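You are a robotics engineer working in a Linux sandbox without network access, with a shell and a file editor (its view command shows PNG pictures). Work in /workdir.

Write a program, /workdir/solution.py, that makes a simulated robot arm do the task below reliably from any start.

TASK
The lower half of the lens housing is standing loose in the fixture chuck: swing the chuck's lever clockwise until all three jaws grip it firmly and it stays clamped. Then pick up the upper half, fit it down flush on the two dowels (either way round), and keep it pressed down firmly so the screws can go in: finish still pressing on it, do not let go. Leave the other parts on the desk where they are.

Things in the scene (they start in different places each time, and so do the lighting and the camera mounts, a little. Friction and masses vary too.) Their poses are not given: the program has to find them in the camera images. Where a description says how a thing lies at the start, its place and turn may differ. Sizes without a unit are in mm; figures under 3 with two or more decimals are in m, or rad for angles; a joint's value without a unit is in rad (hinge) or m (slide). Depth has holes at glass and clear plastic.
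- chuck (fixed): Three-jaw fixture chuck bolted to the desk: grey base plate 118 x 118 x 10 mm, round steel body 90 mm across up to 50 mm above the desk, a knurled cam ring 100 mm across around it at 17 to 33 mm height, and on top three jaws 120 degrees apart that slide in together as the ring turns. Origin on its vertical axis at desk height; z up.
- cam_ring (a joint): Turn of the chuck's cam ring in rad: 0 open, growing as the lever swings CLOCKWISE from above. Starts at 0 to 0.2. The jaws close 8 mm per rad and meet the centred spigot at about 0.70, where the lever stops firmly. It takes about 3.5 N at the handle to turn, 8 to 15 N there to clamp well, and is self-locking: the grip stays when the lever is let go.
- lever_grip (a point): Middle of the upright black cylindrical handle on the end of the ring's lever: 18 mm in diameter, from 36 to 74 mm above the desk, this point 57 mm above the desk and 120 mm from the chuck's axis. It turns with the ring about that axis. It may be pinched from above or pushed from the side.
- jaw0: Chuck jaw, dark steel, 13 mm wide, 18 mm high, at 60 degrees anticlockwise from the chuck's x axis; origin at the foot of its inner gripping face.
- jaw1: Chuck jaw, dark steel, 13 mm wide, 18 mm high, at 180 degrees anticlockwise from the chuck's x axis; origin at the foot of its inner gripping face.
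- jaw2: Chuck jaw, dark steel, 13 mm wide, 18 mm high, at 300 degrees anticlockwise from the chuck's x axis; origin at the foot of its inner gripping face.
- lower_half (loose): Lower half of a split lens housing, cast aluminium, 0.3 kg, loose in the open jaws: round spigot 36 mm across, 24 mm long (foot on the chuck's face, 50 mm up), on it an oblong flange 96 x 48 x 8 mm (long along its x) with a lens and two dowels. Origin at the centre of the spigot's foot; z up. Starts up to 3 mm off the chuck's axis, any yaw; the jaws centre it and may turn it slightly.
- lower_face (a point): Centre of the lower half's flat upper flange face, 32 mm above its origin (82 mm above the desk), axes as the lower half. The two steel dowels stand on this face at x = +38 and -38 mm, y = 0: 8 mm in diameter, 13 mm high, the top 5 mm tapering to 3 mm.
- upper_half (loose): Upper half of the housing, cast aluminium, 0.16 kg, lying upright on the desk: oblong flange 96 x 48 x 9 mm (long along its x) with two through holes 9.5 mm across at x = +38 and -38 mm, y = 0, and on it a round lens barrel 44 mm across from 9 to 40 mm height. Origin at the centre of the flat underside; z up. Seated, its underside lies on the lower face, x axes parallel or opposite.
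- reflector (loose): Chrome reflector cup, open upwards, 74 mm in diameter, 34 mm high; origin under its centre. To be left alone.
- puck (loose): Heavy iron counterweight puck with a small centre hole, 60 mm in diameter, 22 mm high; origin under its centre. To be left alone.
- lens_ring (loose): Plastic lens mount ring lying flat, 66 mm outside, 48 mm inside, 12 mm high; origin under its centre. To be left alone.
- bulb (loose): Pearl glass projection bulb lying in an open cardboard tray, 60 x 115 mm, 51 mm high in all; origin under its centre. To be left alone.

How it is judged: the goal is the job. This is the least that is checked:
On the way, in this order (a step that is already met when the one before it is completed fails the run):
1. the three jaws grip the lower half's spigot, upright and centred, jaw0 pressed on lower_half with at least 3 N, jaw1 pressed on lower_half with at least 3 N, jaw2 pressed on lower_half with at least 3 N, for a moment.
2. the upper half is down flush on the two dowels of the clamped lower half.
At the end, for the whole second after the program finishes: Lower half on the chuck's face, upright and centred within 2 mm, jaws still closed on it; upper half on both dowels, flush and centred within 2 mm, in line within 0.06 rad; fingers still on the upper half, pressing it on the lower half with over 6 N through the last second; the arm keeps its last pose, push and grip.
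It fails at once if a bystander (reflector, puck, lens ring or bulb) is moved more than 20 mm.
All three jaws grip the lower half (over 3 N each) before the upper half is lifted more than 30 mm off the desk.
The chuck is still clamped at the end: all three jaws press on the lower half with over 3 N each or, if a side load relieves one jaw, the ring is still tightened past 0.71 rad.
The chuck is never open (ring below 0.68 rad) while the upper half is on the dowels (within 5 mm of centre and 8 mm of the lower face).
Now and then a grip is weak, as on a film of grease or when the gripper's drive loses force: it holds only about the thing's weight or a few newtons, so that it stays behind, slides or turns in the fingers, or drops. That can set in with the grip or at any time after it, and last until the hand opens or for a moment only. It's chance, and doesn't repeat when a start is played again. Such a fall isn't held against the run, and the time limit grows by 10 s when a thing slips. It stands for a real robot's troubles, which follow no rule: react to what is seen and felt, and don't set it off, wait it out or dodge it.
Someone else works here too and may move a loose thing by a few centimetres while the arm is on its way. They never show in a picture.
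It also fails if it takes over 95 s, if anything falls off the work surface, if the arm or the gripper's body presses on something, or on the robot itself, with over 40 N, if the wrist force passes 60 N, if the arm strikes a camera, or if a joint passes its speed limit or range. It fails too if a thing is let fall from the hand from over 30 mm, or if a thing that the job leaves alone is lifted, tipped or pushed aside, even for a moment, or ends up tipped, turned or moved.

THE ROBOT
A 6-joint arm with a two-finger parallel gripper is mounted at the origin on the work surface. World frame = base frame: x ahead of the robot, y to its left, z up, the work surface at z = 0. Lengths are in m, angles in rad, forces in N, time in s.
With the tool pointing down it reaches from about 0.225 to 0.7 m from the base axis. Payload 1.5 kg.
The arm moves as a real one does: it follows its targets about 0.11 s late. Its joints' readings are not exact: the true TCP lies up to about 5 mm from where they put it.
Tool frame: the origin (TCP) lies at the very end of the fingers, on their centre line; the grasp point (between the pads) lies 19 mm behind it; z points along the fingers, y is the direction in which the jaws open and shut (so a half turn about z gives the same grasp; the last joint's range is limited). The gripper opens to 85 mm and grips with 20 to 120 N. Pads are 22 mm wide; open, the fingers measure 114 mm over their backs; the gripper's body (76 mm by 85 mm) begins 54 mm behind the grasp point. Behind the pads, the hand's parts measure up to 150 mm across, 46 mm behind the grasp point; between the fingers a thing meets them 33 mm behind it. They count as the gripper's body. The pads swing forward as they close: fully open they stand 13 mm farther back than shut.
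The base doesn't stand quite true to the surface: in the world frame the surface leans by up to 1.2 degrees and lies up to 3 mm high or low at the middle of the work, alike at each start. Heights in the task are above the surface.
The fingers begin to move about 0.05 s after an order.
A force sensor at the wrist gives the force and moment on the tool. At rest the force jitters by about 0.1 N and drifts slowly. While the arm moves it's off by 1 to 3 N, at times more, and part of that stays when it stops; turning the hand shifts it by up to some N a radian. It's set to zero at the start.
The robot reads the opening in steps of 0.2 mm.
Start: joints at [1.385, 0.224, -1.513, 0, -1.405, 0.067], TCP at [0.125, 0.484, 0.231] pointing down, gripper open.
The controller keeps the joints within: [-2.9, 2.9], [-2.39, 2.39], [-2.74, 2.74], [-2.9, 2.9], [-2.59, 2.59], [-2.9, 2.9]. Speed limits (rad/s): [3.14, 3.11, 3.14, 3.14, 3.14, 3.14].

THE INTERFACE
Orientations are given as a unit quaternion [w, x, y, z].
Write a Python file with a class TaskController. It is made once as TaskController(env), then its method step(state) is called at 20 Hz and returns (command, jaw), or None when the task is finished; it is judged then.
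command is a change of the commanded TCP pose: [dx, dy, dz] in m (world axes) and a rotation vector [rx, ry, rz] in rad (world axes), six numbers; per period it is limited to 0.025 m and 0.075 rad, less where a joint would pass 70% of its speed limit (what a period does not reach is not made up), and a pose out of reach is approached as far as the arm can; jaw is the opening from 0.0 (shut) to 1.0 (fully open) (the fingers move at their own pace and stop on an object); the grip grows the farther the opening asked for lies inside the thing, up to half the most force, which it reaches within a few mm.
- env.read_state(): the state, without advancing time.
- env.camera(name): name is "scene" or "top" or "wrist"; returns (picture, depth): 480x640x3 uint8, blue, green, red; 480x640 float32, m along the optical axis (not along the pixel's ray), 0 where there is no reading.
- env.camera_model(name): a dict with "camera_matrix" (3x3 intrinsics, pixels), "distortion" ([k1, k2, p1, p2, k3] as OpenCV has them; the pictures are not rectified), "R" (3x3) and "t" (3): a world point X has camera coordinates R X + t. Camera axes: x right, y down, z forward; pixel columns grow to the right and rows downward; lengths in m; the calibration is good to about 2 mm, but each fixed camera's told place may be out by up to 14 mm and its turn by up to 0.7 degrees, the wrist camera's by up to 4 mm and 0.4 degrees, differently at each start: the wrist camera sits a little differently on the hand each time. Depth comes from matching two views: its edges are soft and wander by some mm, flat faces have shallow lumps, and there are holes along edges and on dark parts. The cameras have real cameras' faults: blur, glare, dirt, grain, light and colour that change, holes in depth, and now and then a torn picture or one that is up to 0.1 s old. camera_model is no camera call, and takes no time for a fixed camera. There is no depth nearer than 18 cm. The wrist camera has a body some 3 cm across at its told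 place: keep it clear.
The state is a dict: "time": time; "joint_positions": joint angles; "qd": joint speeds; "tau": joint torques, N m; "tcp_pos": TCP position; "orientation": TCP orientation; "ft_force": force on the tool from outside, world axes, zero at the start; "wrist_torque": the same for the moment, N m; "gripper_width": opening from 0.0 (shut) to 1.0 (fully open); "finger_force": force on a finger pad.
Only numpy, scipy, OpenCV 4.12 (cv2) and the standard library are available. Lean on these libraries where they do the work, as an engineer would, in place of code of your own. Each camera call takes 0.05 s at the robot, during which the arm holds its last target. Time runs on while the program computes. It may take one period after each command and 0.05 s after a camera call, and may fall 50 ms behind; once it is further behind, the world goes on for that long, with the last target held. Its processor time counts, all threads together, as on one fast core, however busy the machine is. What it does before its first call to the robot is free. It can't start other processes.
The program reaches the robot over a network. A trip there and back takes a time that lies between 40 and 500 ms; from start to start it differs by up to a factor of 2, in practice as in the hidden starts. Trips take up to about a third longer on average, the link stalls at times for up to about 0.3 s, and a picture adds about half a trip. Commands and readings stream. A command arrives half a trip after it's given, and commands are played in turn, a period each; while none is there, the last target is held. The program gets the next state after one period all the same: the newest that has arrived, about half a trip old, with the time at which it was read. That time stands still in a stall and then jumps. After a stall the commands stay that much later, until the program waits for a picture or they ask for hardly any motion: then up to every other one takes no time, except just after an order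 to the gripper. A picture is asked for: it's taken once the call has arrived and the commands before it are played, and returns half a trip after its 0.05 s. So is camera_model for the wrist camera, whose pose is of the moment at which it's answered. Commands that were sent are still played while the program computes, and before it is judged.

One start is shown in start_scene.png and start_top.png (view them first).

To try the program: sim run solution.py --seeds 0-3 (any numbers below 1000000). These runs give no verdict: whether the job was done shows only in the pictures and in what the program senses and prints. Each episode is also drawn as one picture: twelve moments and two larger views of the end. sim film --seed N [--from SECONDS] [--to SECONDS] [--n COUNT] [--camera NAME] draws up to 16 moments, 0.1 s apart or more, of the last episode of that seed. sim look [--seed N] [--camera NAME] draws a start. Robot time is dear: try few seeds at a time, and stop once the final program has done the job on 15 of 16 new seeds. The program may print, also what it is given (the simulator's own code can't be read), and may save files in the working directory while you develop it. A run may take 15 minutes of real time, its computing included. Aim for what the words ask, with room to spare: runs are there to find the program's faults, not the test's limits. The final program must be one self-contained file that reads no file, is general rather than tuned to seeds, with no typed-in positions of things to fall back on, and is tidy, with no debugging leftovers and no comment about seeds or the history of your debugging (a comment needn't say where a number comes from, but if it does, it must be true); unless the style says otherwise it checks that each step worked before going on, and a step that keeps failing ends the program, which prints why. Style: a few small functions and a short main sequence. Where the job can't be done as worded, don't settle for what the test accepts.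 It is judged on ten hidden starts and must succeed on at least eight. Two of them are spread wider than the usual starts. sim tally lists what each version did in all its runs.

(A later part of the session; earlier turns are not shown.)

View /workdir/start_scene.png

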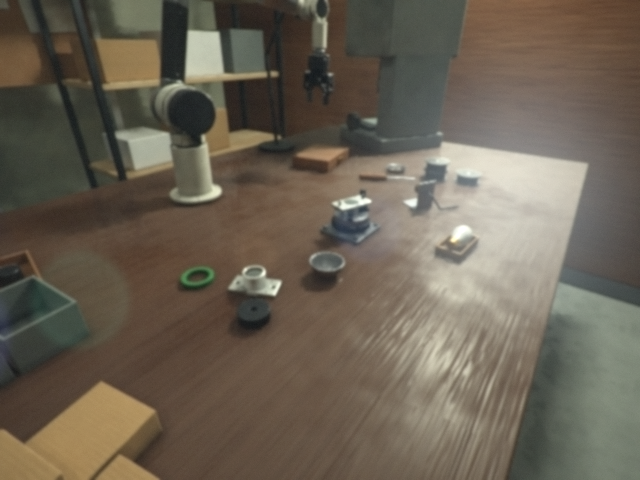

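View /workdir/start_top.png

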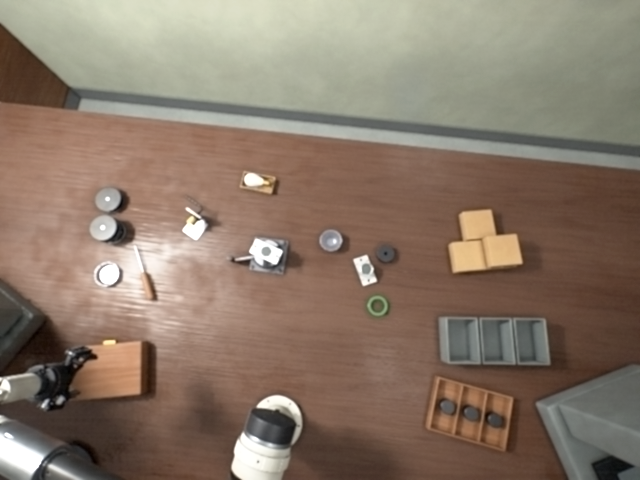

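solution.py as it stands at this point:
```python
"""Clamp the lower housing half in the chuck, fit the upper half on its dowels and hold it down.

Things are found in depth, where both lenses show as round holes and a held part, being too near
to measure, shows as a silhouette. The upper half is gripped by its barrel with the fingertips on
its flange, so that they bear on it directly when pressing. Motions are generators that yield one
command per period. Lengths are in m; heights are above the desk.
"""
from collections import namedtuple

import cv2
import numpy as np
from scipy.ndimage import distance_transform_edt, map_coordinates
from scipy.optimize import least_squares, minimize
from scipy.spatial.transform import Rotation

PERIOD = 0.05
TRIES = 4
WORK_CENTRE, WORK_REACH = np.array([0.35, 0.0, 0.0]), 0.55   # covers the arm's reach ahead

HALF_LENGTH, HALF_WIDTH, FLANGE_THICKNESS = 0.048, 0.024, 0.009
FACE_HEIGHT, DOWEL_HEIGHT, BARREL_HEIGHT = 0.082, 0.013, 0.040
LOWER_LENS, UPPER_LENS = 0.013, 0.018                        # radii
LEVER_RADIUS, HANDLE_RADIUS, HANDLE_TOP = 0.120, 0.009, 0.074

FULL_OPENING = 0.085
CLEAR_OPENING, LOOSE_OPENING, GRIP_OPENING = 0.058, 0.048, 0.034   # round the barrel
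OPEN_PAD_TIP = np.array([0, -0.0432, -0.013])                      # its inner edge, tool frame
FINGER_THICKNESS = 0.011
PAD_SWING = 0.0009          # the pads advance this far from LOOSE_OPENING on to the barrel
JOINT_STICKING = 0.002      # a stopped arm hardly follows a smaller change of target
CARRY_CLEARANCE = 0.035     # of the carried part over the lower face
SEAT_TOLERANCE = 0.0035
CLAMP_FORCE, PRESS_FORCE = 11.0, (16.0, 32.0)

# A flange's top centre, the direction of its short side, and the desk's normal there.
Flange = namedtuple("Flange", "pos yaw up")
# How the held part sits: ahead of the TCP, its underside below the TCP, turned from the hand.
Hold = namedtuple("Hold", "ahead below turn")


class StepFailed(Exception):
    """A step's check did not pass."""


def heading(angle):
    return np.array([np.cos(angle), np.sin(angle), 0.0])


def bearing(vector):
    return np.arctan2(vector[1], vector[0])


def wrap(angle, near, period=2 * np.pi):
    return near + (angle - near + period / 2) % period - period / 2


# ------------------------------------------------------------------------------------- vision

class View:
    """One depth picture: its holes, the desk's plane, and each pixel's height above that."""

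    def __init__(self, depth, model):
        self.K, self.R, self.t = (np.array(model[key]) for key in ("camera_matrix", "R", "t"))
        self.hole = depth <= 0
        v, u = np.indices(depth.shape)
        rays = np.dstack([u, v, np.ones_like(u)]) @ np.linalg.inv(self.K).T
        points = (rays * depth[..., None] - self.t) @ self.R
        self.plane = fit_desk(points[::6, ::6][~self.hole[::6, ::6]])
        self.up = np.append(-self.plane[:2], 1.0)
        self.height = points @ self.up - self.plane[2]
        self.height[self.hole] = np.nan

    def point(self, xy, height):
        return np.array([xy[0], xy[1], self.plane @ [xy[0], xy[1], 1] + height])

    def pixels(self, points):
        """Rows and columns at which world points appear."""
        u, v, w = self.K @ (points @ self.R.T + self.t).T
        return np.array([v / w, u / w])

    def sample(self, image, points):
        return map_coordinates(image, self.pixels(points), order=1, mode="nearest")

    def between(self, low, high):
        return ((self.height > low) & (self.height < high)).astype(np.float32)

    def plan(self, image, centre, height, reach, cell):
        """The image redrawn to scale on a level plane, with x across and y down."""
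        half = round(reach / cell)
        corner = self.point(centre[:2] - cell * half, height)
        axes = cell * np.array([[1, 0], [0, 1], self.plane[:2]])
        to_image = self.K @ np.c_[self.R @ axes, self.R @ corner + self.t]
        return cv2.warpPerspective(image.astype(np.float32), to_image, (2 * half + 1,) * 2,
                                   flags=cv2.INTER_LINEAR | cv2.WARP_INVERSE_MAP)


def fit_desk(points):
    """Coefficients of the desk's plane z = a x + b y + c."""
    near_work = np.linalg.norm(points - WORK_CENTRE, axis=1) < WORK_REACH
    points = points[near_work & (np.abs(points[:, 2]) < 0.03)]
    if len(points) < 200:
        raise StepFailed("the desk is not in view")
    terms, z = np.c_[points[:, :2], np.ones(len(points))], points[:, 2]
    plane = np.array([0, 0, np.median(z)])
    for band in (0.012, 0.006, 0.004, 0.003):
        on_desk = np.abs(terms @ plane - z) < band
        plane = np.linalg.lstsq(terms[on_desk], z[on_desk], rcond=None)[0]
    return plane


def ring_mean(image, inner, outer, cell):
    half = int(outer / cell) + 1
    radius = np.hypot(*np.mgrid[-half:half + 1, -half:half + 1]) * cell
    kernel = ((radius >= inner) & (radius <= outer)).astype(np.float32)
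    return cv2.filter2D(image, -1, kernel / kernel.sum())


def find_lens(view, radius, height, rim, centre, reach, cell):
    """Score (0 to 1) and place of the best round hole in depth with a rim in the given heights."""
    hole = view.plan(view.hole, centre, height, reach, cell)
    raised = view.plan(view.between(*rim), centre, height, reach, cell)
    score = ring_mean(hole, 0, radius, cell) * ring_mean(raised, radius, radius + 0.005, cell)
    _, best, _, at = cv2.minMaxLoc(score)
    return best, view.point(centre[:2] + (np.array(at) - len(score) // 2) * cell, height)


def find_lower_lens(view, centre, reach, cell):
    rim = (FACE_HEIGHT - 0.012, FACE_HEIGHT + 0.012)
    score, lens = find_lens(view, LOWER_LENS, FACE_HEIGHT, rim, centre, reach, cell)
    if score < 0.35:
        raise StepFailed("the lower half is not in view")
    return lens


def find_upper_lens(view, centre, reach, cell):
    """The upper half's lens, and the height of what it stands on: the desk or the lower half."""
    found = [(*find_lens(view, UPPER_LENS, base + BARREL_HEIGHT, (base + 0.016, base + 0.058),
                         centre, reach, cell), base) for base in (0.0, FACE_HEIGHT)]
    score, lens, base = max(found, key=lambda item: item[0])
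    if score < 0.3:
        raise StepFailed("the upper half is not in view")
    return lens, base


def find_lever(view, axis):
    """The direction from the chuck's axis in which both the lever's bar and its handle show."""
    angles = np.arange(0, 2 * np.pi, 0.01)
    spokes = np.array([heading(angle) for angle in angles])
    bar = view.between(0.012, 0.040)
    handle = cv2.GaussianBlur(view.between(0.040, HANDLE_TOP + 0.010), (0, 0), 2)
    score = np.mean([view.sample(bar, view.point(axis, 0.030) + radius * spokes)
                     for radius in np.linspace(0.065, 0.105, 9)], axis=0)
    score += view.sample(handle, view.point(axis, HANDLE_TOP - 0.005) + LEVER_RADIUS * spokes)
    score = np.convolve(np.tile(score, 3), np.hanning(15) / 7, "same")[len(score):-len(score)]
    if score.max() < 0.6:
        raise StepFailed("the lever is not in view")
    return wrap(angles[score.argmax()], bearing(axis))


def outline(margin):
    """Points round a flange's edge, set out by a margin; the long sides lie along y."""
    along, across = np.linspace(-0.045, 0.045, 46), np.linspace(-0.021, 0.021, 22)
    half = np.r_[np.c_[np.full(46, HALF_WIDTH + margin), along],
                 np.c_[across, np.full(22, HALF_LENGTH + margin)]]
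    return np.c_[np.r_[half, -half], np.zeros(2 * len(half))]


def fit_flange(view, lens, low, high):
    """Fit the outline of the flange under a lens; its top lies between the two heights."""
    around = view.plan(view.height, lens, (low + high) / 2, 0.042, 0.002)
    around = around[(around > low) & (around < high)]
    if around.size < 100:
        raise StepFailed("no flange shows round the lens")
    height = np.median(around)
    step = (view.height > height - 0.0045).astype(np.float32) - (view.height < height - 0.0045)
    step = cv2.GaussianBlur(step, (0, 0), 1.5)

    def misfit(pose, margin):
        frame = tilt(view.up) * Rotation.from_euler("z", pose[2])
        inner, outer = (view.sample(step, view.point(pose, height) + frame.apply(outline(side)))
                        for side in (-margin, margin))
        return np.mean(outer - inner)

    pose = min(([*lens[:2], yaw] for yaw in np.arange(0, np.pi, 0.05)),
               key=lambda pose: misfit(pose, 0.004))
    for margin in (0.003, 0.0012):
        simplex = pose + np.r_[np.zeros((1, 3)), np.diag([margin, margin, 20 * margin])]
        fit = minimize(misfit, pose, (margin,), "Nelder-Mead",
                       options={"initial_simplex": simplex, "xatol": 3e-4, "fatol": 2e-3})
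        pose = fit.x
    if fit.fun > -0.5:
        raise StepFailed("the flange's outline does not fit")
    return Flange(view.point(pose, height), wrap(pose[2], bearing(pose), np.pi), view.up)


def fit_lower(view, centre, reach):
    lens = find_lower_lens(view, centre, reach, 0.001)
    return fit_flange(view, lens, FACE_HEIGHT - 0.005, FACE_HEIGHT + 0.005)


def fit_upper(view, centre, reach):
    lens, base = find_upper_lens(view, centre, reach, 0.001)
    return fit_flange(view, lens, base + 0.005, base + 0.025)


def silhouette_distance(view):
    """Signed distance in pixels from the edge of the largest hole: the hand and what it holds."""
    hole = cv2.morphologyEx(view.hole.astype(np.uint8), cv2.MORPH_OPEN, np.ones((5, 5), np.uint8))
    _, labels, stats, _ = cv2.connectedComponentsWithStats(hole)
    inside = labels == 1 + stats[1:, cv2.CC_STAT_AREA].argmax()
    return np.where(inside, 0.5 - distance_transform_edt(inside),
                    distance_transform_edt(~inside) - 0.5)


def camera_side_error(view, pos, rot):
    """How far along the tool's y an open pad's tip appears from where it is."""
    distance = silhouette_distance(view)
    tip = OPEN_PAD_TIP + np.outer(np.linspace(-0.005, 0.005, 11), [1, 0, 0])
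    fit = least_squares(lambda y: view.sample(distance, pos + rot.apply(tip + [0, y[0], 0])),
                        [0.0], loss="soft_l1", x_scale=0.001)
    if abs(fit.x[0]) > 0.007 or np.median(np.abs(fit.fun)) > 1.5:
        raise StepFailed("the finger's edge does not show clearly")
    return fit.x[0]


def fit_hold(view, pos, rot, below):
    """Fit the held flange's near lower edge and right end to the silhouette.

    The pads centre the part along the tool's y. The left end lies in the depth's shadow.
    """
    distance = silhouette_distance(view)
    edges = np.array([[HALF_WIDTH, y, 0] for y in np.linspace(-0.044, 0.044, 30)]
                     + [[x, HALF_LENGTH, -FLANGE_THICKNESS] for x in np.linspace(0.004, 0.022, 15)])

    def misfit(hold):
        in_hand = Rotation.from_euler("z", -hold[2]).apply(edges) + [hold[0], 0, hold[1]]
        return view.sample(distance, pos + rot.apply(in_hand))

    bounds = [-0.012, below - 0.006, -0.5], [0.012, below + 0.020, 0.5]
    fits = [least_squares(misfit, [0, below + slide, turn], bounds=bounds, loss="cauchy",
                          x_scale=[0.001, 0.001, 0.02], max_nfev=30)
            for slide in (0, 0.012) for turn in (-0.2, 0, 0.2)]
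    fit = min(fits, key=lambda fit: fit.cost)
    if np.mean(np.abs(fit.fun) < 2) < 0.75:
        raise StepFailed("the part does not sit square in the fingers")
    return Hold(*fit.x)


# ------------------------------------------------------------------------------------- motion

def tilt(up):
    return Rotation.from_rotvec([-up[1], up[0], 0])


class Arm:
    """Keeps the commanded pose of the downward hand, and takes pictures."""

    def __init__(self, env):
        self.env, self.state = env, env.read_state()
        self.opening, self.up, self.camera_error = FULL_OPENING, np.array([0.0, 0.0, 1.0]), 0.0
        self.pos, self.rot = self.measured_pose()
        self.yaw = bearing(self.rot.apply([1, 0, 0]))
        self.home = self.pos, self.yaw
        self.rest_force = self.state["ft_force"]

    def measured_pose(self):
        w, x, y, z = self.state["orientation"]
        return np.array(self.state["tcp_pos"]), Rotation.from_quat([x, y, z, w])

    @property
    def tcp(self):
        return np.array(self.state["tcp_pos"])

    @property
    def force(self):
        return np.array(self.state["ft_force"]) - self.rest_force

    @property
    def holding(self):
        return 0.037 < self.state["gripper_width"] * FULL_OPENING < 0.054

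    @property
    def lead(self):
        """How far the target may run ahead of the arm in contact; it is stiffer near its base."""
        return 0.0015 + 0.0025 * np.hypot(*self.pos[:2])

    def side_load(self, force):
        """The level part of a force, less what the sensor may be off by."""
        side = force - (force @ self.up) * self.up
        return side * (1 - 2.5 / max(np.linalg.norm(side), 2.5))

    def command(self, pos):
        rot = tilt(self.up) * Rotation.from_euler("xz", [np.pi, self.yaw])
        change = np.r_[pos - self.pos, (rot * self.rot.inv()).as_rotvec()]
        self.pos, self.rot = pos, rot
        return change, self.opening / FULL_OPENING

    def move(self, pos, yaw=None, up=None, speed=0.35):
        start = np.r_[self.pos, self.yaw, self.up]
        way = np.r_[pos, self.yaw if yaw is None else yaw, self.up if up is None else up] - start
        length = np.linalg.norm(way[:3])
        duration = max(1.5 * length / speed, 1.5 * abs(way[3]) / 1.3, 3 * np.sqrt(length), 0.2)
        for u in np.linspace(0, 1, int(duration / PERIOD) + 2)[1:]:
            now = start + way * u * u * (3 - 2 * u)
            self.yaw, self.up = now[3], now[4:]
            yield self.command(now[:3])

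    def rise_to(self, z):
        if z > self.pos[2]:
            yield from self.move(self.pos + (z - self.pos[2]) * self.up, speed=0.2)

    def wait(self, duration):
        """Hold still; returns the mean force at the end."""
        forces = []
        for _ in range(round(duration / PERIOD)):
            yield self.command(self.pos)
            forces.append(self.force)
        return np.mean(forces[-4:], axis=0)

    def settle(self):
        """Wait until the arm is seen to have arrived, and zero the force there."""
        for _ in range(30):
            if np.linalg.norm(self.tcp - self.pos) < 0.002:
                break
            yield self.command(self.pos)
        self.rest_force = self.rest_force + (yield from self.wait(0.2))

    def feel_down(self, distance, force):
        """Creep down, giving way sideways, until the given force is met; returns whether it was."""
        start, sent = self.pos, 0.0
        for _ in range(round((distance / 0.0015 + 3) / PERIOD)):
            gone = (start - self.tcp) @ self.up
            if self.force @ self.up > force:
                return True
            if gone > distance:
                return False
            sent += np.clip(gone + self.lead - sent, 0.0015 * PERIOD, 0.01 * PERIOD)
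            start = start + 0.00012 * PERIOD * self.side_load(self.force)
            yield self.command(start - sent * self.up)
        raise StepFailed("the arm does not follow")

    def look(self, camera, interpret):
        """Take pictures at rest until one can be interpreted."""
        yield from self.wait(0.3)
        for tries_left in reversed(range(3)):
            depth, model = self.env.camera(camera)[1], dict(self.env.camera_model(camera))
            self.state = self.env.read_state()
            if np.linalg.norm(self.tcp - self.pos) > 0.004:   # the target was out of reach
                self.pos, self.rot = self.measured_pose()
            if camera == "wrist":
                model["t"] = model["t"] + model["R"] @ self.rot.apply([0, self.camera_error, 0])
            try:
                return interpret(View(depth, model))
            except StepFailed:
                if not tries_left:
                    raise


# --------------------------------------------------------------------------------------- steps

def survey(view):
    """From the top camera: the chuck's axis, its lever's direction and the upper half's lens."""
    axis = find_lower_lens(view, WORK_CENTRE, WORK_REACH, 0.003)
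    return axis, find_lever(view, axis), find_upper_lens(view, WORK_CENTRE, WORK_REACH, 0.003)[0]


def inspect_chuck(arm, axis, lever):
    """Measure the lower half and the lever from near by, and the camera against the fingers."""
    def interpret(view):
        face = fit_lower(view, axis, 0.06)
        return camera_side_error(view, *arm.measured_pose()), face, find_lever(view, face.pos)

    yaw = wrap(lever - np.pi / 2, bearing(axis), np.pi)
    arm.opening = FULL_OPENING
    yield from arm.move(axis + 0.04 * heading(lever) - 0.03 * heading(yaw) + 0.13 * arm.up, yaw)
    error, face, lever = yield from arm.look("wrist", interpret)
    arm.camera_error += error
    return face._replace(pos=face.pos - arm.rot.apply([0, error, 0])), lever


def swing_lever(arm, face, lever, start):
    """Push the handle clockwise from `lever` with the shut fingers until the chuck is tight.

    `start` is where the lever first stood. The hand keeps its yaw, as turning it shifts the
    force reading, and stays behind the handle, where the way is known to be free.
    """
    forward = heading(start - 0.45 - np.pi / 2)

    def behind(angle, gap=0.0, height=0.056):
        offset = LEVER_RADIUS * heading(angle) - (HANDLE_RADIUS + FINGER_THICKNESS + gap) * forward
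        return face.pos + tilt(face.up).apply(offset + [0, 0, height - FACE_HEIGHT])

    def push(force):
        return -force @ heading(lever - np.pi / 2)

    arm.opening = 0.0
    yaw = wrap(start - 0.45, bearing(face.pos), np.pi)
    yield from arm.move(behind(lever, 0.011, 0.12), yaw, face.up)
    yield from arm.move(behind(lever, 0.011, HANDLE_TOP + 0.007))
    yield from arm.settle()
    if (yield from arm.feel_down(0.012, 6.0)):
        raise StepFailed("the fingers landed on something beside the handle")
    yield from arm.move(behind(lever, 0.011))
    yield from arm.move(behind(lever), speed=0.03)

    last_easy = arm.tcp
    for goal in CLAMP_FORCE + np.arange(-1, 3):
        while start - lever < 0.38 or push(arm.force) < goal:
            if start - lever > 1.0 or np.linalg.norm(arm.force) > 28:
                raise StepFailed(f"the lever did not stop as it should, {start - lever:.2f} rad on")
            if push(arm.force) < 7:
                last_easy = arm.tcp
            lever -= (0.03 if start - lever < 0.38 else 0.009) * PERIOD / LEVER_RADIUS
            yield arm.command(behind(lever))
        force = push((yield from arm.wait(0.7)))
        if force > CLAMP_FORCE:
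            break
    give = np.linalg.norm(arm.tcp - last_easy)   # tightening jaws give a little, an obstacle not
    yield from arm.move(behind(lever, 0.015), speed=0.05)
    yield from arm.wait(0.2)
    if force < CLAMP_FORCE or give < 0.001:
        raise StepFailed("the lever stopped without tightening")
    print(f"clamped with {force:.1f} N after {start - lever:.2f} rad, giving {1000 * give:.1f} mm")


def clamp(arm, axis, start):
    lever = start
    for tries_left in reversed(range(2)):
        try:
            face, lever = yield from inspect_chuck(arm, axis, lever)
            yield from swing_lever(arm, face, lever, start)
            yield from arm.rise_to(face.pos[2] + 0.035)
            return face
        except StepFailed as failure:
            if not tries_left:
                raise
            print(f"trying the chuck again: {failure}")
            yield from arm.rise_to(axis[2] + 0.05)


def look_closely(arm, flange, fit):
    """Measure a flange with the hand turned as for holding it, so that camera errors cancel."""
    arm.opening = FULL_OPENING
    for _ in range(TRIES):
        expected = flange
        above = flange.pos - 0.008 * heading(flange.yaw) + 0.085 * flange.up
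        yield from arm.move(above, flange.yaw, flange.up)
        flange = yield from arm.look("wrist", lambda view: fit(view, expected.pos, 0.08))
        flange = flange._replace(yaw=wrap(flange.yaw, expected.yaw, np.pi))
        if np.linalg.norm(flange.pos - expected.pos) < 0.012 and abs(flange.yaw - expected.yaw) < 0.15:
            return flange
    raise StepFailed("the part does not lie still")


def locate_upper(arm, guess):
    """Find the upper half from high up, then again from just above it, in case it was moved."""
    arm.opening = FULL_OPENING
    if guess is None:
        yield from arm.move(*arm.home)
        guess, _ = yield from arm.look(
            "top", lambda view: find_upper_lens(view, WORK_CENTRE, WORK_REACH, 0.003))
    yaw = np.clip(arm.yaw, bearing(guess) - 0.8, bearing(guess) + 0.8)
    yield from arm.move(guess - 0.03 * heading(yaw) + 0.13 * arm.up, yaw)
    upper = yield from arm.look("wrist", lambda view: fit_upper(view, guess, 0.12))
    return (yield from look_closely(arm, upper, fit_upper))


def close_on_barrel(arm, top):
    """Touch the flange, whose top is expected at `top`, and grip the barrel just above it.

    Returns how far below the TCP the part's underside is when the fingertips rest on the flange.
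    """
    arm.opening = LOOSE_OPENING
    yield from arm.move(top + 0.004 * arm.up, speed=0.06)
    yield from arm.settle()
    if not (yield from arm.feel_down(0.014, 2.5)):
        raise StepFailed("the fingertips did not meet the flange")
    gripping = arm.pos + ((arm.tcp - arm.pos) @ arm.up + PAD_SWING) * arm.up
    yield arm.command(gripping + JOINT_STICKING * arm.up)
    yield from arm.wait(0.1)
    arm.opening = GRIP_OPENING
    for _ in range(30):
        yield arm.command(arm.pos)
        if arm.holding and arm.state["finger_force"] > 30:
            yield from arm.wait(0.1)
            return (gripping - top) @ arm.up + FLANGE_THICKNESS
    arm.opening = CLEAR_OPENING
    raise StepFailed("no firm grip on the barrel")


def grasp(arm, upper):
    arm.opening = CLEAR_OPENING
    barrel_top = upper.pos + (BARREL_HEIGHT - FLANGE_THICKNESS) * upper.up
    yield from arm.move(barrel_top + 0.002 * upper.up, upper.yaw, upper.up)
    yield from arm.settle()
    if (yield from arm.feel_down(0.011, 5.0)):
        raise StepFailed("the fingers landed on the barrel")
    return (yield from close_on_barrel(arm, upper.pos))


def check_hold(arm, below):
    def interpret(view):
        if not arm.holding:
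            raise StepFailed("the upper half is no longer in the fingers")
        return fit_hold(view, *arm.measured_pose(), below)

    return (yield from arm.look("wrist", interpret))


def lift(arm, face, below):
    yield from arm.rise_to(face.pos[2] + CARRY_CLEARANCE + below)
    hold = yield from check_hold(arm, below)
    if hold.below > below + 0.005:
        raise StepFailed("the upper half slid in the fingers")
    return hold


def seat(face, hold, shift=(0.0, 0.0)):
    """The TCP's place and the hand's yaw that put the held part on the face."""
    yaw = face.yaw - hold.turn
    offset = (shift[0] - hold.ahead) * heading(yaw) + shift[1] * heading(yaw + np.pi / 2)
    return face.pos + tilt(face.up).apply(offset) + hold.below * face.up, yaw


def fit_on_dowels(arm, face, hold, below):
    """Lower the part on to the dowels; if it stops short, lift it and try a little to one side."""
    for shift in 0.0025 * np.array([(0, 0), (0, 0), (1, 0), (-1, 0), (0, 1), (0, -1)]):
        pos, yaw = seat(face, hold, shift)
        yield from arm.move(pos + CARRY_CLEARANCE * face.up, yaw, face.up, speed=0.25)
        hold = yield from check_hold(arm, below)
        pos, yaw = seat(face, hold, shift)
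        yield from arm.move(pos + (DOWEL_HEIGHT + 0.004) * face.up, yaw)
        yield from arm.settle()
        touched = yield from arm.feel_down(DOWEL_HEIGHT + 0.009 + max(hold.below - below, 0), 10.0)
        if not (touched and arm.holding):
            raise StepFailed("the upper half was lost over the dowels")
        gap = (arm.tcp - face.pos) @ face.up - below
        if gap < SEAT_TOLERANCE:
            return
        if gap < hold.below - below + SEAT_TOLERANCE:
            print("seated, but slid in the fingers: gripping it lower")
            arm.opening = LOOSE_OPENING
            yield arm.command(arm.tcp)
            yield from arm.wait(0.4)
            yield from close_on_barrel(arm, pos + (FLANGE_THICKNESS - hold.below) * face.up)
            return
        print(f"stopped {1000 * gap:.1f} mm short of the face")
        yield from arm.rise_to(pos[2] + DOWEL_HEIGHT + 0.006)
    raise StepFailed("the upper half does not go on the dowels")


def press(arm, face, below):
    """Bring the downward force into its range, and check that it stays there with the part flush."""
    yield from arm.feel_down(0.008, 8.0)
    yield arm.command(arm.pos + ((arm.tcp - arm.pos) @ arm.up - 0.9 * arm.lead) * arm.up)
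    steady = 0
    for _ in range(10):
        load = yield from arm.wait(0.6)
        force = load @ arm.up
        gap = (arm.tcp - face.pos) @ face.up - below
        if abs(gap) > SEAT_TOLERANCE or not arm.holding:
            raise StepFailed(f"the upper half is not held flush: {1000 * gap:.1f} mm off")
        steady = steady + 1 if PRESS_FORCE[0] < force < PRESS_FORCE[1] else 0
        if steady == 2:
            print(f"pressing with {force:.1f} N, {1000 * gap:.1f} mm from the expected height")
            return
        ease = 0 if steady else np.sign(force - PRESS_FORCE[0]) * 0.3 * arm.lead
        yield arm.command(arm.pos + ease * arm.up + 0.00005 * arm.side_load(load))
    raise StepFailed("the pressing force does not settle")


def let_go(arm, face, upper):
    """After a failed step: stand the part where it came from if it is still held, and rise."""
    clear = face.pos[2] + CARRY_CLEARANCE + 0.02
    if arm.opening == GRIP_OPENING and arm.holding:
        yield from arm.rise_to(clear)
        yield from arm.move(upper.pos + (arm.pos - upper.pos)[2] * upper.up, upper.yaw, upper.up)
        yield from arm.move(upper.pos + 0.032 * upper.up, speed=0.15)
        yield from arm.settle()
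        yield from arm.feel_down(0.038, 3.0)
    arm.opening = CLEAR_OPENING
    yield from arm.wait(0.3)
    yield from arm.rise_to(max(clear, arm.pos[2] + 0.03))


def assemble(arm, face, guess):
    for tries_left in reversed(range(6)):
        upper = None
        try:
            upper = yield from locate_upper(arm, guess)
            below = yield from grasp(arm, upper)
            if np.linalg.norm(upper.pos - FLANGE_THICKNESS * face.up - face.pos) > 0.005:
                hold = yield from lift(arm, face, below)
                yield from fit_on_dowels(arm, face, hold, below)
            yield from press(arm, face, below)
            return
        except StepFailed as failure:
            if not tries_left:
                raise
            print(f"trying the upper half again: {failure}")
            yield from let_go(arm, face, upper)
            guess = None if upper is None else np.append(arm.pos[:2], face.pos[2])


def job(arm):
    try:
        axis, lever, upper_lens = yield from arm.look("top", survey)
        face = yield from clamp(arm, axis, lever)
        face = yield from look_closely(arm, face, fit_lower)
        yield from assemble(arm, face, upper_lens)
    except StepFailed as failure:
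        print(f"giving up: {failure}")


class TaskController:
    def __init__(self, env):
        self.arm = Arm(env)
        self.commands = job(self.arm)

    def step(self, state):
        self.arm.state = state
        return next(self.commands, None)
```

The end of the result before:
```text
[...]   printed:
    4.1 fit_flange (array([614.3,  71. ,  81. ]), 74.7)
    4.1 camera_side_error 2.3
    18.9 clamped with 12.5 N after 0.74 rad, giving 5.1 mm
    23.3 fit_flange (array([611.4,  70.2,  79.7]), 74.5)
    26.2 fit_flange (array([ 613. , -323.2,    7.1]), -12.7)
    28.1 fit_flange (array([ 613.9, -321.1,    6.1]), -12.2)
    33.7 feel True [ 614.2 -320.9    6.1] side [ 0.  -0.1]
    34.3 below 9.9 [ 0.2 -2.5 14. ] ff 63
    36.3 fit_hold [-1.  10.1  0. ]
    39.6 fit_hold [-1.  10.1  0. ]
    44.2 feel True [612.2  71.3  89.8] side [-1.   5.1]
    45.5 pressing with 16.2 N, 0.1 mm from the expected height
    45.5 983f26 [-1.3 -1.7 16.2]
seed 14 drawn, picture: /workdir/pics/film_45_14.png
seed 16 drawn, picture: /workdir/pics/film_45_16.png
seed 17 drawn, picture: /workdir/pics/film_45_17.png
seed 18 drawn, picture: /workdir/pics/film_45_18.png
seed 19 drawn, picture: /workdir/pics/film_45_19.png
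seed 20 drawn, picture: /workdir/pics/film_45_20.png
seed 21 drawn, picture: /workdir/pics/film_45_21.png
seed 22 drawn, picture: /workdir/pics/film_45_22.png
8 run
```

```bash
cd /workdir; cat > a7.py <<'E'
from solution import *
import pickle,glob,sys,os
np.set_printoptions(precision=2,suppress=True,linewidth=200)
def ring_angle(v,f):
    e=cv2.GaussianBlur((v.height>.005).astype('f4')-(v.height<.005),(0,0),1.5)
    t=np.linspace(-.055,.055,30)
    def sq(a,m):
        P=np.concatenate([np.outer(t,heading(a+k*np.pi/2+np.pi/2))+(.059+m)*heading(a+k*np.pi/2) for k in range(4)])
        return v.sample(e,v.point(f.pos,.01)+P).mean()
    A=np.arange(0,np.pi/2,.005); plate=A[np.argmax([sq(a,-.002)-sq(a,.002) for a in A])]
    A=np.arange(0,2*np.pi,.003); S=np.array([heading(a) for a in A]); b=cv2.GaussianBlur(v.between(.02,.036),(0,0),4)
    sc=np.mean([v.sample(b,v.point(f.pos,.029)+r*S) for r in np.linspace(.062,.085,9)],0)
    return plate,A[sc.argmax()],sc.max()
if __name__=='__main__':
  D=[]
  for fn in sorted(glob.glob('d/r_*'),key=os.path.getmtime):
    R=pickle.load(open(fn,'rb')); out=[]
    for p in R['pics'][1:3]:
        v=View(p[2],p[3]); f=fit_lower(v,p[4]['tcp_pos'],.1); pl,lv,sc=ring_angle(v,f); out+=[(pl-lv)%(np.pi/2),sc]
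    l=find_lower_lens(v,f.pos,.01,.00025); d=f.pos-l; d=np.array([d@heading(f.yaw),d@heading(f.yaw-np.pi/2)])*1e3*np.sign(np.cos(f.yaw-bearing(v.R[1]*-1)));D.append(d)
    print(fn[4:10],np.array(out),d)
  print(np.mean(D,0),np.std(D,0))
E
python3 a7.py
```

```text
Traceback (most recent call last):
  File "/workdir/a7.py", line 20, in <module>
    l=find_lower_lens(v,f.pos,.01,.00025); d=f.pos-l; d=np.array([d@heading(f.yaw),d@heading(f.yaw-np.pi/2)])*1e3*np.sign(np.cos(f.yaw-bearing(v.R[1]*-1)));D.append(d)
  File "/workdir/solution.py", line 131, in find_lower_lens
    raise StepFailed("the lower half is not in view")
solution.StepFailed: the lower half is not in view
```

```bash
cd /workdir; sed -i 's/f.pos,.01,.00025/f.pos,.03,.00025/' a7.py; python3 a7.py
```

```text
a6429c [1.27 0.92 0.3  0.95] [ 0.92 -0.4 ]
cd59d4 [1.26 0.9  0.29 0.97] [ 0.86 -0.5 ]
123ce6 [1.17 0.91 0.3  0.79] [ 0.5  -0.24]
f9fd0e [1.16 0.89 0.3  0.96] [ 0.94 -0.5 ]
45a7ef [1.31 0.89 0.3  0.78] [ 1.28 -0.42]
804768 [1.32 0.87 0.31 0.76] [ 1.19 -0.45]
a27685 [1.16 0.88 0.31 0.71] [ 1.24 -0.3 ]
4edf59 [1.26 0.9  0.3  0.97] [ 0.73 -0.52]
7689e5 [1.16 0.92 0.29 0.94] [ 1.16 -0.47]
52d303 [1.15 0.9  0.31 0.95] [ 1.08 -1.18]
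3067e4 [1.33 0.89 0.31 0.92] [ 0.92 -1.29]
c633d5 [1.22 0.91 0.3  0.96] [ 1.17 -0.52]
476aae [1.26 0.9  0.3  0.9 ] [ 0.9  -0.57]
daabbf [1.33 0.92 0.3  0.86] [ 0.88 -0.19]
81dadf [1.27 0.9  0.3  0.91] [ 0.68 -0.73]
e8b558 [1.21 0.9  0.3  0.81] [ 0.88 -0.2 ]
b895dd [1.29 0.85 0.3  0.95] [ 1.26 -0.49]
c9f728 [1.2  0.9  0.29 0.96] [ 0.82 -0.62]
a03202 [1.25 0.9  0.31 0.75] [ 0.96 -0.39]
db1116 [1.26 0.86 0.3  0.94] [ 0.74 -0.52]
983f26 [1.21 0.87 0.3  0.96] [ 1.14 -0.58]
[ 0.96 -0.53] [0.21 0.26]
```

```bash
cd /workdir; python3 - <<'E'
s=open('solution.py').read()
s=s.replace("step = (view.height > height - 0.0045).astype(np.float32) - (view.height < height - 0.0045)","step = np.nan_to_num(np.sign(view.height - (height - 0.0025)))")
open('solution.py','w').write(s)
E
python3 a7.py | tail -4
python3 - <<'E'
from solution import *
import pickle,glob
for fn in glob.glob('d/r_*'):
    R=pickle.load(open(fn,'rb')); o=[]
    for p in R['pics'][3:5]:
        u=fit_upper(View(p[2],p[3]),p[4]['tcp_pos'],.12); o+=[*u.pos*1e3,np.degrees(u.yaw)]
    print(np.round(np.array(o[4:])-o[:4],1),end='')
E
cat > inj.py <<'E'

# ---- fault injection
_T2=TaskController
class TaskController(_T2):
    n=0; fired=False
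    def step(s,st):
        r=super().step(st)
        if r is None: return r
        a=s.arm
        if not hasattr(s,'mode'):
            s.mode=None
        if len(REC['pics'])==2 and s.mode is None:
            x=[e for e in REC['ev'] if e[1][0]=='fit_flange'][0][1][1][0][0]
            s.mode=min(MODES,key=lambda m:abs(m[0]-x))[1]; print('MODE',s.mode)
        holds=[t for t,e in REC['ev'] if e[0]=='fit_hold']
        if not s.fired and s.mode:
            kind,k,dt,n=s.mode
            if len(holds)>=k and st['time']>holds[k-1]+dt: s.fired=True; s.n=n; print('INJECT',kind)
        if s.n>0: s.n-=1; return r[0],(.0455 if s.mode[0]=='slide' else .052)/.085
        return r
MODES=[(527,('drop',1,1.0,8)),(470,('drop',2,0.05,8)),(687,('slide',1,0.6,1)),(614,('drop',2,1.6,8))]
E
cat solution.py wrap.py inj.py > dbg2.py; sim run dbg2.py --seeds 19-22
```

```text
a03202 [1.25 0.9  0.31 0.75] [ 0.96 -0.38]
db1116 [1.26 0.86 0.31 0.94] [ 0.73 -0.77]
983f26 [1.22 0.88 0.31 0.96] [ 0.9 -0.5]
[ 0.77 -0.74] [0.21 0.45]
[-4.3  2.1 -1.5 -0.3][ 1.8 -0.8 -0.6  0.5][-4.4  1.8 -0.5 -0.3][-4.8 -0.4 -0.1  0.9][1.4 0.2 0.4 0. ][-0.4  2.2 -0.9  0.4][-0.2  1.6  0.4  0.4][ 1.7  3.8 -0.7 -0.1][ 0.7 -0.7  0.6  0.4][-6.1  1.3 -0.8  0.1][3.2 5.5 0.  0. ][ 0.3  1.4  1.  -0.2][ 0.7 -2.9  0.4  0.1][0.6 0.3 0.4 0.3][-0.2  0.9 -0.6  0. ][ 0.   2.1 -1.1  0.1][ 0.8  0.9 -1.1  0.4][ 0.9  2.4 -1.   0.1][-0.5  5.6 -0.7 -0.5][-3.1  0.1 -0.7 -0.5][ 1.1  2.2 -3.6  0.5]seed 19: ran (70.29 s, 0.87 s of it while the program computed)
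  peaks (forces smoothed over 0.04 s; joint_speed as a share of its limit): {'wrist_N': 27.69, 'joint_speed': 0.39}
  printed:
    4.0 fit_flange (array([526.8,  -4.8,  81.9]), 67.3)
    4.0 camera_side_error -0.5
    4.0 MODE ('drop', 1, 1.0, 8)
    17.6 clamped with 13.8 N after 0.77 rad, giving 6.2 mm
    20.3 fit_flange (array([525.1,  -5.7,  81.2]), 66.8)
    22.9 fit_flange (array([ 561.9, -356. ,    8. ]), -59.8)
    25.5 fit_flange (array([ 562.4, -354.8,    6.7]), -59.2)
    30.8 feel True [ 562.6 -354.5    5.7] side [0.1 0.2]
    31.3 below 8.9 [ 3.9  0.3 11.7] ff 67
    33.2 fit_hold [-0.6  8.5 -0.3]
    34.2 INJECT drop
    37.7 trying the upper half again: the upper half is no longer in the fingers
    41.4 trying the upper half again: the flange's outline does not fit
    50.1 fit_flange (array([ 530.2, -213.7,    7.4]), -15.2)
    52.0 fit_flange (array([ 530.2, -213.6,    6.9]), -14.8)
    57.6 feel True [ 530.4 -213.6    5.8] side [-0.1  0. ]
    58.2 below 8.8 [ 1.6 -0.6  9.9] ff 68
    60.1 fit_hold [-0.4  8.5  0. ]
    62.7 fit_hold [-0.4  8.4  0. ]
    67.5 feel True [526.1  -5.3  89.1] side [-7.5  5.1]
    68.8 pressing with 17.6 N, -0.9 mm from the expected height
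    68.8 c9f728 [-3.4 -6.2 17.6]
seed 20: ran (71.33 s, 0.63 s of it while the program computed)
  peaks (forces smoothed over 0.04 s; joint_speed as a share of its limit): {'wrist_N': 41.65, 'joint_speed': 0.36}; upsets: ['upper_half was moved 26 mm at 21.8 s']
  printed:
    3.7 fit_flange (array([470. , 111.9,  82.7]), -36.2)
    3.7 camera_side_error 1.5
    3.7 MODE ('drop', 2, 0.05, 8)
    16.9 clamped with 13.5 N after 0.66 rad, giving 5.8 mm
    20.9 fit_flange (array([471.2, 111.8,  82.1]), -36.0)
    23.5 fit_flange (array([ 544.4, -113.4,    9.8]), -50.8)
    25.5 fit_flange (array([ 544.3, -113.1,    9.4]), -50.7)
    32.5 feel True [ 544.5 -113.1    6.2] side [-0.  0.]
    33.0 below 6.7 [ 1.6 -0.2  9.8] ff 74
    36.8 trying the upper half again: the upper half is no longer in the fingers
    39.4 fit_flange (array([ 542.5, -114.3,    9.6]), -51.3)
    41.7 fit_flange (array([ 543.2, -113.7,   10. ]), -50.6)
    48.7 feel True [ 543.5 -113.7    6.2] side [-0.4  0.1]
    49.4 below 6.1 [1.5 0.9 9.3] ff 67
    51.4 fit_hold [-0.5  6.4  0.3]
    54.0 fit_hold [-0.6  6.3  0.3]
    54.2 INJECT drop
    57.7 feel True [472.7 111.6 106.7] side [-2.4  6.2]
    57.7 stopped 18.5 mm short of the face
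    59.4 fit_hold [-1.2 24.5  0.5]
    64.5 feel True [472.3 111.4 106.9] side [-0.5 -0.3]
    64.5 seated, but slid in the fingers: gripping it lower
    67.8 feel True [472.2 111.4  88. ] side [-0. -0.]
    68.5 below 6.9 [-1.3  2.7 14.8] ff 68
    69.8 pressing with 17.2 N, 0.7 mm from the expected height
    69.8 a03202 [-4.5  1.7 17.1]
seed 21: ran (46.68 s, 0.52 s of it while the program computed)
  peaks (forces smoothed over 0.04 s; joint_speed as a share of its limit): {'wrist_N': 26.78, 'joint_speed': 0.39}
  printed:
    4.7 fit_flange (array([686.8, -70.1,  83. ]), -1.9)
    4.7 camera_side_error 1.5
    4.7 MODE ('slide', 1, 0.6, 1)
    16.5 clamped with 14.0 N after 0.63 rad, giving 6.7 mm
    19.5 fit_flange (array([685.3, -69.4,  82.5]), -2.0)
    21.8 fit_flange (array([ 555.9, -186.7,    9.1]), -100.0)
    24.8 fit_flange (array([ 554.3, -188.2,    8.4]), -100.0)
    30.8 feel True [ 554.3 -187.9    6.1] side [ 0.2 -0.1]
    31.4 below 7.6 [ 1.4 -1.4 10. ] ff 75
    33.3 fit_hold [-0.7  7.1 -0. ]
    33.9 INJECT slide
    36.3 fit_hold [-0.5 25.7  1.4]
    40.5 feel True [686.  -69.2 107.1] side [-2.1 -0.6]
    40.5 seated, but slid in the fingers: gripping it lower
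    43.2 feel True [686.  -68.9  89.2] side [ 0. -0.]
    43.9 below 7.6 [-2.9  0.8 18.4] ff 61
    45.1 pressing with 19.1 N, -0.1 mm from the expected height
    45.1 db1116 [-4.1  1.1 19.1]
seed 22: ran (54.21 s, 0.53 s of it while the program computed)
  peaks (forces smoothed over 0.04 s; joint_speed as a share of its limit): {'wrist_N': 23.3, 'joint_speed': 0.43}
  printed:
    4.1 fit_flange (array([614.8,  70.7,  81. ]), 74.6)
    4.1 camera_side_error 2.3
    4.1 MODE ('drop', 2, 1.6, 8)
    18.9 clamped with 12.8 N after 0.74 rad, giving 5.6 mm
    23.3 fit_flange (array([611.4,  69.6,  79.8]), 74.3)
    26.2 fit_flange (array([ 612.7, -323.2,    7. ]), -12.2)
    28.1 fit_flange (array([ 613.6, -320.8,    6.1]), -12.2)
    33.6 feel True [ 613.8 -320.6    6.1] side [ 0.  -0.5]
    34.2 below 9.9 [ 0.7 -1.1 14.5] ff 60
    36.1 fit_hold [-0.6 10.   0.1]
    39.5 fit_hold [-0.6 10.1 -0. ]
    41.1 INJECT drop
    41.8 feel True [611.9  70.4 101.6] side [ 0.1 -0. ]
    41.8 stopped 11.8 mm short of the face
    43.6 fit_hold [-1.4 21.9  0.4]
    48.3 feel True [612.3  71.4 101.9] side [-3.2  4. ]
    48.3 seated, but slid in the fingers: gripping it lower
    50.8 feel True [611.9  71.5  88.9] side [0.1 0.2]
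    51.4 below 10.0 [ 0.3  0.9 16.8] ff 61
    52.7 pressing with 17.7 N, 0.0 mm from the expected height
    52.7 983f26 [-1.2  0.8 17.8]
seed 19 drawn, picture: /workdir/pics/film_49_19.png
seed 20 drawn, picture: /workdir/pics/film_49_20.png
seed 21 drawn, picture: /workdir/pics/film_49_21.png
seed 22 drawn, picture: /workdir/pics/film_49_22.png
4 run
```

```bash
cd /workdir; sed -i 's/(height - 0.0025)/(height - 0.0045)/' solution.py; sed -e 's/^    if fit.fun > -0.5:/    S.append(round(float(fit.fun),2))\n    if fit.fun > -0.5:/' -e 's/^    _, best, _, at = cv2.minMaxLoc(score)/&; S.append(round(best,2))/' -e 's/^PERIOD = /S=[]\nPERIOD = /' solution.py > sdbg.py
cat > a8.py <<'E'
from sdbg import *
import pickle,glob,os
np.set_printoptions(precision=2,suppress=True,linewidth=200)
D=[]
for fn in sorted(glob.glob('d/r_*'),key=os.path.getmtime):
    R=pickle.load(open(fn,'rb')); p=R['pics'][2]; v=View(p[2],p[3]); S.clear(); f=fit_lower(v,p[4]['tcp_pos'],.08); s0=S[:]
    h=f.pos[2]-v.point(f.pos,0)[2]; c=.00025
    g=v.plan(p[1].mean(2),f.pos,h,.06,c); g=cv2.GaussianBlur(g,(0,0),3)-cv2.GaussianBlur(g,(0,0),8)
    X=heading(f.yaw)[:2];Y=heading(f.yaw-np.pi/2)[:2]; Q=[]
    for a in(-1,1):
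        for b in(-1,1):
            q=np.round((a*.017*X+b*.029*Y)/c).astype(int)+240; w=g[q[1]-14:q[1]+15,q[0]-14:q[0]+15]; w=np.clip(w.min()*.4-w,0,None)
            yy,xx=np.indices(w.shape); Q.append((q-14+np.array([(w*xx).sum(),(w*yy).sum()])/w.sum()-240)*c)
    t=np.mean(Q,0); l=find_lens(v,LOWER_LENS,h,(.07,.094),f.pos,.03,c)[1]; dl=l[:2]-f.pos[:2]-t
    D.append(np.array([-t@X,-t@Y,dl@X,dl@Y])*1e3)
    S.clear()
    for q in R['pics'][3:5]: fit_upper(View(q[2],q[3]),q[4]['tcp_pos'],.12)
    s1=S[:]; S.clear()
    for q in R['pics'][1:3]:
        try: fit_upper(View(q[2],q[3]),f.pos,.08); S.append('ACCEPT')
        except StepFailed: S.append('|')
    print(fn[4:10],D[-1],s0,s1,S)
print(np.mean(D,0),np.std(D,0))
E
python3 a8.py
```

```text
a6429c [ 0.65 -0.48 -0.27 -0.08] [0.91, -1.29] [0.73, 0.0, -1.15, 0.7, -0.0, -1.17] [0.09, -0.0, '|', 0.11, 0.0, '|']
cd59d4 [ 0.8  -0.55 -0.28  0.08] [0.9, -1.2] [0.72, 0.0, -1.19, 0.77, 0.0, -1.19] [0.08, 0.0, '|', 0.09, 0.0, '|']
123ce6 [ 0.76 -0.35  0.01 -0.11] [0.9, -1.24] [0.71, 0.0, -1.25, 0.73, 0.0, -1.21] [0.08, 0.0, '|', 0.08, 0.0, '|']
f9fd0e [ 0.63 -0.37  0.   -0.04] [0.92, -1.18] [0.72, 0.0, -1.17, 0.77, 0.0, -1.18] [0.1, 0.0, '|', 0.09, 0.0, '|']
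45a7ef [ 0.92 -0.57 -0.11 -0.13] [0.91, -1.21] [0.81, 0.0, -1.12, 0.78, 0.0, -1.17] [0.08, 0.0, '|', 0.08, 0.0, '|']
804768 [ 0.76 -0.29 -0.43  0.15] [0.91, -1.24] [0.72, 0.0, -1.26, 0.76, -0.0, -1.15] [0.08, 0.0, '|', 0.09, 0.0, '|']
a27685 [ 0.84 -0.47 -0.17 -0.27] [0.91, -1.21] [0.72, -0.0, -1.23, 0.77, -0.0, -1.21] [0.07, -0.0, '|', 0.17, 0.0, '|']
4edf59 [ 0.64 -0.55 -0.09 -0.03] [0.92, -1.2] [0.7, 0.0, -1.15, 0.74, 0.0, -1.15] [0.1, 0.0, '|', 0.08, 0.0, '|']
7689e5 [ 1.04 -0.42 -0.12  0.05] [0.9, -1.22] [0.67, 0.0, -1.2, 0.74, 0.0, -1.21] [0.09, 0.0, '|', 0.09, 0.0, '|']
52d303 [ 0.91 -1.2  -0.43 -0.04] [0.91, -1.13] [0.79, 0.0, -1.1, 0.75, 0.0, -1.22] [0.1, 0.0, '|', 0.1, 0.0, '|']
3067e4 [ 0.83 -1.12 -0.09  0.17] [0.9, -1.13] [0.63, 0.0, -1.27, 0.75, -0.0, -1.22] [0.1, 0.0, '|', 0.09, 0.0, '|']
c633d5 [ 0.92 -0.45 -0.25  0.07] [0.91, -1.2] [0.77, -0.0, -1.2, 0.75, -0.0, -1.2] [0.1, -0.0, '|', 0.11, 0.0, '|']
476aae [ 0.66 -0.53 -0.24  0.03] [0.91, -1.13] [0.7, -0.0, -1.23, 0.75, -0.0, -1.19] [0.1, -0.0, '|', 0.1, 0.0, '|']
daabbf [ 0.54 -0.36 -0.34 -0.17] [0.93, -1.22] [0.67, 0.0, -1.24, 0.75, -0.0, -1.18] [0.1, 0.0, '|', 0.09, -0.0, '|']
81dadf [ 0.54 -0.61 -0.33 -0.05] [0.89, -1.16] [0.67, 0.0, -1.18, 0.76, -0.0, -1.26] [0.1, 0.0, '|', 0.09, 0.0, '|']
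e8b558 [ 0.69 -0.45 -0.36 -0.08] [0.89, -1.16] [0.65, -0.0, -1.18, 0.75, 0.0, -1.25] [0.09, -0.0, '|', 0.08, 0.0, '|']
b895dd [ 0.89 -0.45 -0.36  0.04] [0.92, -1.23] [0.67, 0.0, -1.37, 0.79, 0.0, -1.21] [0.1, 0.0, '|', 0.09, 0.0, '|']
db1116 [ 0.8  -0.48 -0.18  0.05] [0.92, -1.16] [0.78, -0.0, -1.12, 0.73, 0.0, -1.15] [0.09, 0.0, '|', 0.08, 0.0, '|']
983f26 [ 0.69 -0.78 -0.38  0.04] [0.91, -1.15] [0.7, 0.0, -1.3, 0.76, -0.0, -1.21] [0.1, 0.0, '|', 0.09, 0.0, '|']
c9f728 [ 0.7  -0.67 -0.02  0.18] [0.92, -1.19] [0.76, 0.0, -1.15, 0.77, 0.0, -1.21] [0.09, 0.0, '|', 0.08, 0.0, '|']
a03202 [ 0.62 -0.56 -0.19  0.03] [0.9, -1.16] [0.78, 0.0, -1.02, 0.74, 0.0, -1.17] [0.08, 0.0, '|', 0.15, 0.0, '|']
[ 0.75 -0.56 -0.22 -0.01] [0.13 0.22 0.14 0.11]
```

```bash
cd /workdir; python3 - <<'E'
s=open('solution.py').read()
def rep(a,b):
    global s
    assert s.count(a)==1,a
    s=s.replace(a,b)
rep('''def find_lower_lens(view, centre, reach, cell):
    rim = (FACE_HEIGHT - 0.012, FACE_HEIGHT + 0.012)
    score, lens = find_lens(view, LOWER_LENS, FACE_HEIGHT, rim, centre, reach, cell)
''','''def find_lower_lens(view, centre, reach, cell, height=FACE_HEIGHT):
    rim = (height - 0.012, height + 0.012)
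    score, lens = find_lens(view, LOWER_LENS, height, rim, centre, reach, cell)
''')
rep('''    lens = find_lower_lens(view, centre, reach, 0.001)
    return fit_flange(view, lens, FACE_HEIGHT - 0.005, FACE_HEIGHT + 0.005)
''','''    """The lower face. Its lens gives a sharper centre than its outline, unless the two disagree."""
    lens = find_lower_lens(view, centre, reach, 0.001)
    face = fit_flange(view, lens, FACE_HEIGHT - 0.005, FACE_HEIGHT + 0.005)
    lens = find_lower_lens(view, face.pos, 0.025, 0.00025, face.pos @ view.up - view.plane[2])
    return face._replace(pos=lens) if np.linalg.norm(lens - face.pos) < 0.002 else face
''')
open('solution.py','w').write(s)
E
cat > a9.py <<'E'
from solution import *
import pickle,glob
O=[pickle.load(open(f,'rb'))[1][1:] for f in glob.glob('d/top_*')]+[pickle.load(open(f,'rb'))['pics'][0][2:4] for f in glob.glob('d/r_*')]
A=[]
for o in O:
    v=View(*o); r=[]
    for rad,h,rim in((LOWER_LENS,.082,(.07,.094)),(UPPER_LENS,.04,(.016,.058)),(UPPER_LENS,.122,(.098,.14))):
        c=.003; sc=ring_mean(v.plan(v.hole,WORK_CENTRE,h,.55,c),0,rad,c)*ring_mean(v.plan(v.between(*rim),WORK_CENTRE,h,.55,c),rad,rad+.005,c)
        _,b,_,at=cv2.minMaxLoc(sc); cv2.circle(sc,at,10,0,-1); r+=[b,sc.max()]
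    A.append(r)
print(len(A),np.round(np.min(A,0),2),np.round(np.max(A,0),2),np.sort(np.array(A)[:,2]).round(2))
o,_=pickle.load(open('d/e3_954c20.pk','rb')); v=View(*o['lower'][1:3]); print(fit_lower(v,np.array([.52,.04,0]),.08).pos,fit_flange(v,np.array([.526,.044,0]),.077,.087).pos)
E
python3 a9.py
sed -i 's/^MODES=.*/MODES=[(527,("drop",2,0.6,150)),(614,("drop",1,0.1,12))]/' inj.py; cat solution.py wrap.py inj.py > dbg2.py; sim run dbg2.py --seeds 19,22
```

```text
37 [0.73 0.04 0.44 0.06 0.   0.  ] [0.8  0.15 0.83 0.16 0.04 0.01] [0.44 0.53 0.54 0.58 0.59 0.6  0.63 0.65 0.67 0.67 0.69 0.69 0.69 0.69
 0.71 0.72 0.72 0.72 0.72 0.74 0.74 0.74 0.74 0.75 0.75 0.75 0.75 0.75
 0.76 0.76 0.77 0.77 0.77 0.78 0.79 0.81 0.83]
[0.52367233 0.04345907 0.08231572] [0.52441858 0.0427122  0.08232745]
seed 19: ran (44.18 s, 0.5 s of it while the program computed)
  peaks (forces smoothed over 0.04 s; joint_speed as a share of its limit): {'wrist_N': 25.01, 'joint_speed': 0.39}
  printed:
    4.0 fit_flange (array([527.3,  -4.3,  82. ]), 66.4)
    4.0 camera_side_error -0.5
    4.0 MODE ('drop', 2, 0.6, 150)
    17.5 clamped with 13.6 N after 0.76 rad, giving 5.6 mm
    20.2 fit_flange (array([525.7,  -6. ,  81.2]), 66.7)
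    22.9 fit_flange (array([ 562.2, -356.2,    7.9]), -59.7)
    25.4 fit_flange (array([ 562.3, -355. ,    6.6]), -59.3)
    30.7 feel True [ 562.5 -354.7    5.7] side [0.1 0.2]
    31.3 below 9.0 [ 3.1 -0.2 11.9] ff 72
    33.2 fit_hold [-0.7  8.4 -0.2]
    36.6 fit_hold [-0.7  8.4 -0.1]
    37.2 INJECT drop
    41.3 feel True [526.   -5.8  87.4] side [ 0.1 -0.2]
    42.7 pressing with 18.9 N, -2.8 mm from the expected height
    42.7 c9f728 [-5.5  0.3 18.9]
seed 22: ran (76.95 s, 0.67 s of it while the program computed)
  peaks (forces smoothed over 0.04 s; joint_speed as a share of its limit): {'wrist_N': 24.37, 'joint_speed': 0.43}
  printed:
    4.1 fit_flange (array([614.8,  70.7,  81. ]), 74.6)
    4.1 camera_side_error 2.3
    4.1 MODE ('drop', 1, 0.1, 12)
    18.9 clamped with 12.8 N after 0.74 rad, giving 5.5 mm
    23.3 fit_flange (array([611.5,  69.8,  79.8]), 74.6)
    26.2 fit_flange (array([ 612.9, -323.3,    7. ]), -12.1)
    28.1 fit_flange (array([ 613.8, -321.1,    6.1]), -12.1)
    33.7 feel True [ 614.1 -320.9    6.1] side [ 0.  -0.1]
    34.3 below 9.9 [-0.  -1.5 14.8] ff 60
    36.3 fit_hold [-0.9 10.   0. ]
    36.4 INJECT drop
    40.7 trying the upper half again: the upper half is no longer in the fingers
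    44.4 trying the upper half again: the upper half is not in view
    53.8 fit_flange (array([ 637. , -320.8,    6.9]), 9.1)
    55.7 fit_flange (array([ 637.3, -320.5,    7.4]), 9.3)
    61.1 feel True [ 637.5 -320.3    6.3] side [-0.2 -0. ]
    61.7 below 8.8 [ 0.7 -0.6 17.6] ff 66
    63.6 fit_hold [-0.6 12.3 -0.4]
    66.9 fit_hold [-0.7 12.5 -0.4]
    71.3 feel True [612.2  70.   92.2] side [-0.6  0.4]
    71.3 seated, but slid in the fingers: gripping it lower
    73.5 feel True [612.5  70.   88.9] side [-0.1 -0.2]
    74.1 below 10.0 [-1.   0.1 18.3] ff 70
    75.4 pressing with 19.5 N, 1.1 mm from the expected height
    75.4 983f26 [-3.  -0.1 19.4]
seed 19 drawn, picture: /workdir/pics/film_51_19.png
seed 22 drawn, picture: /workdir/pics/film_51_22.png
2 run
```

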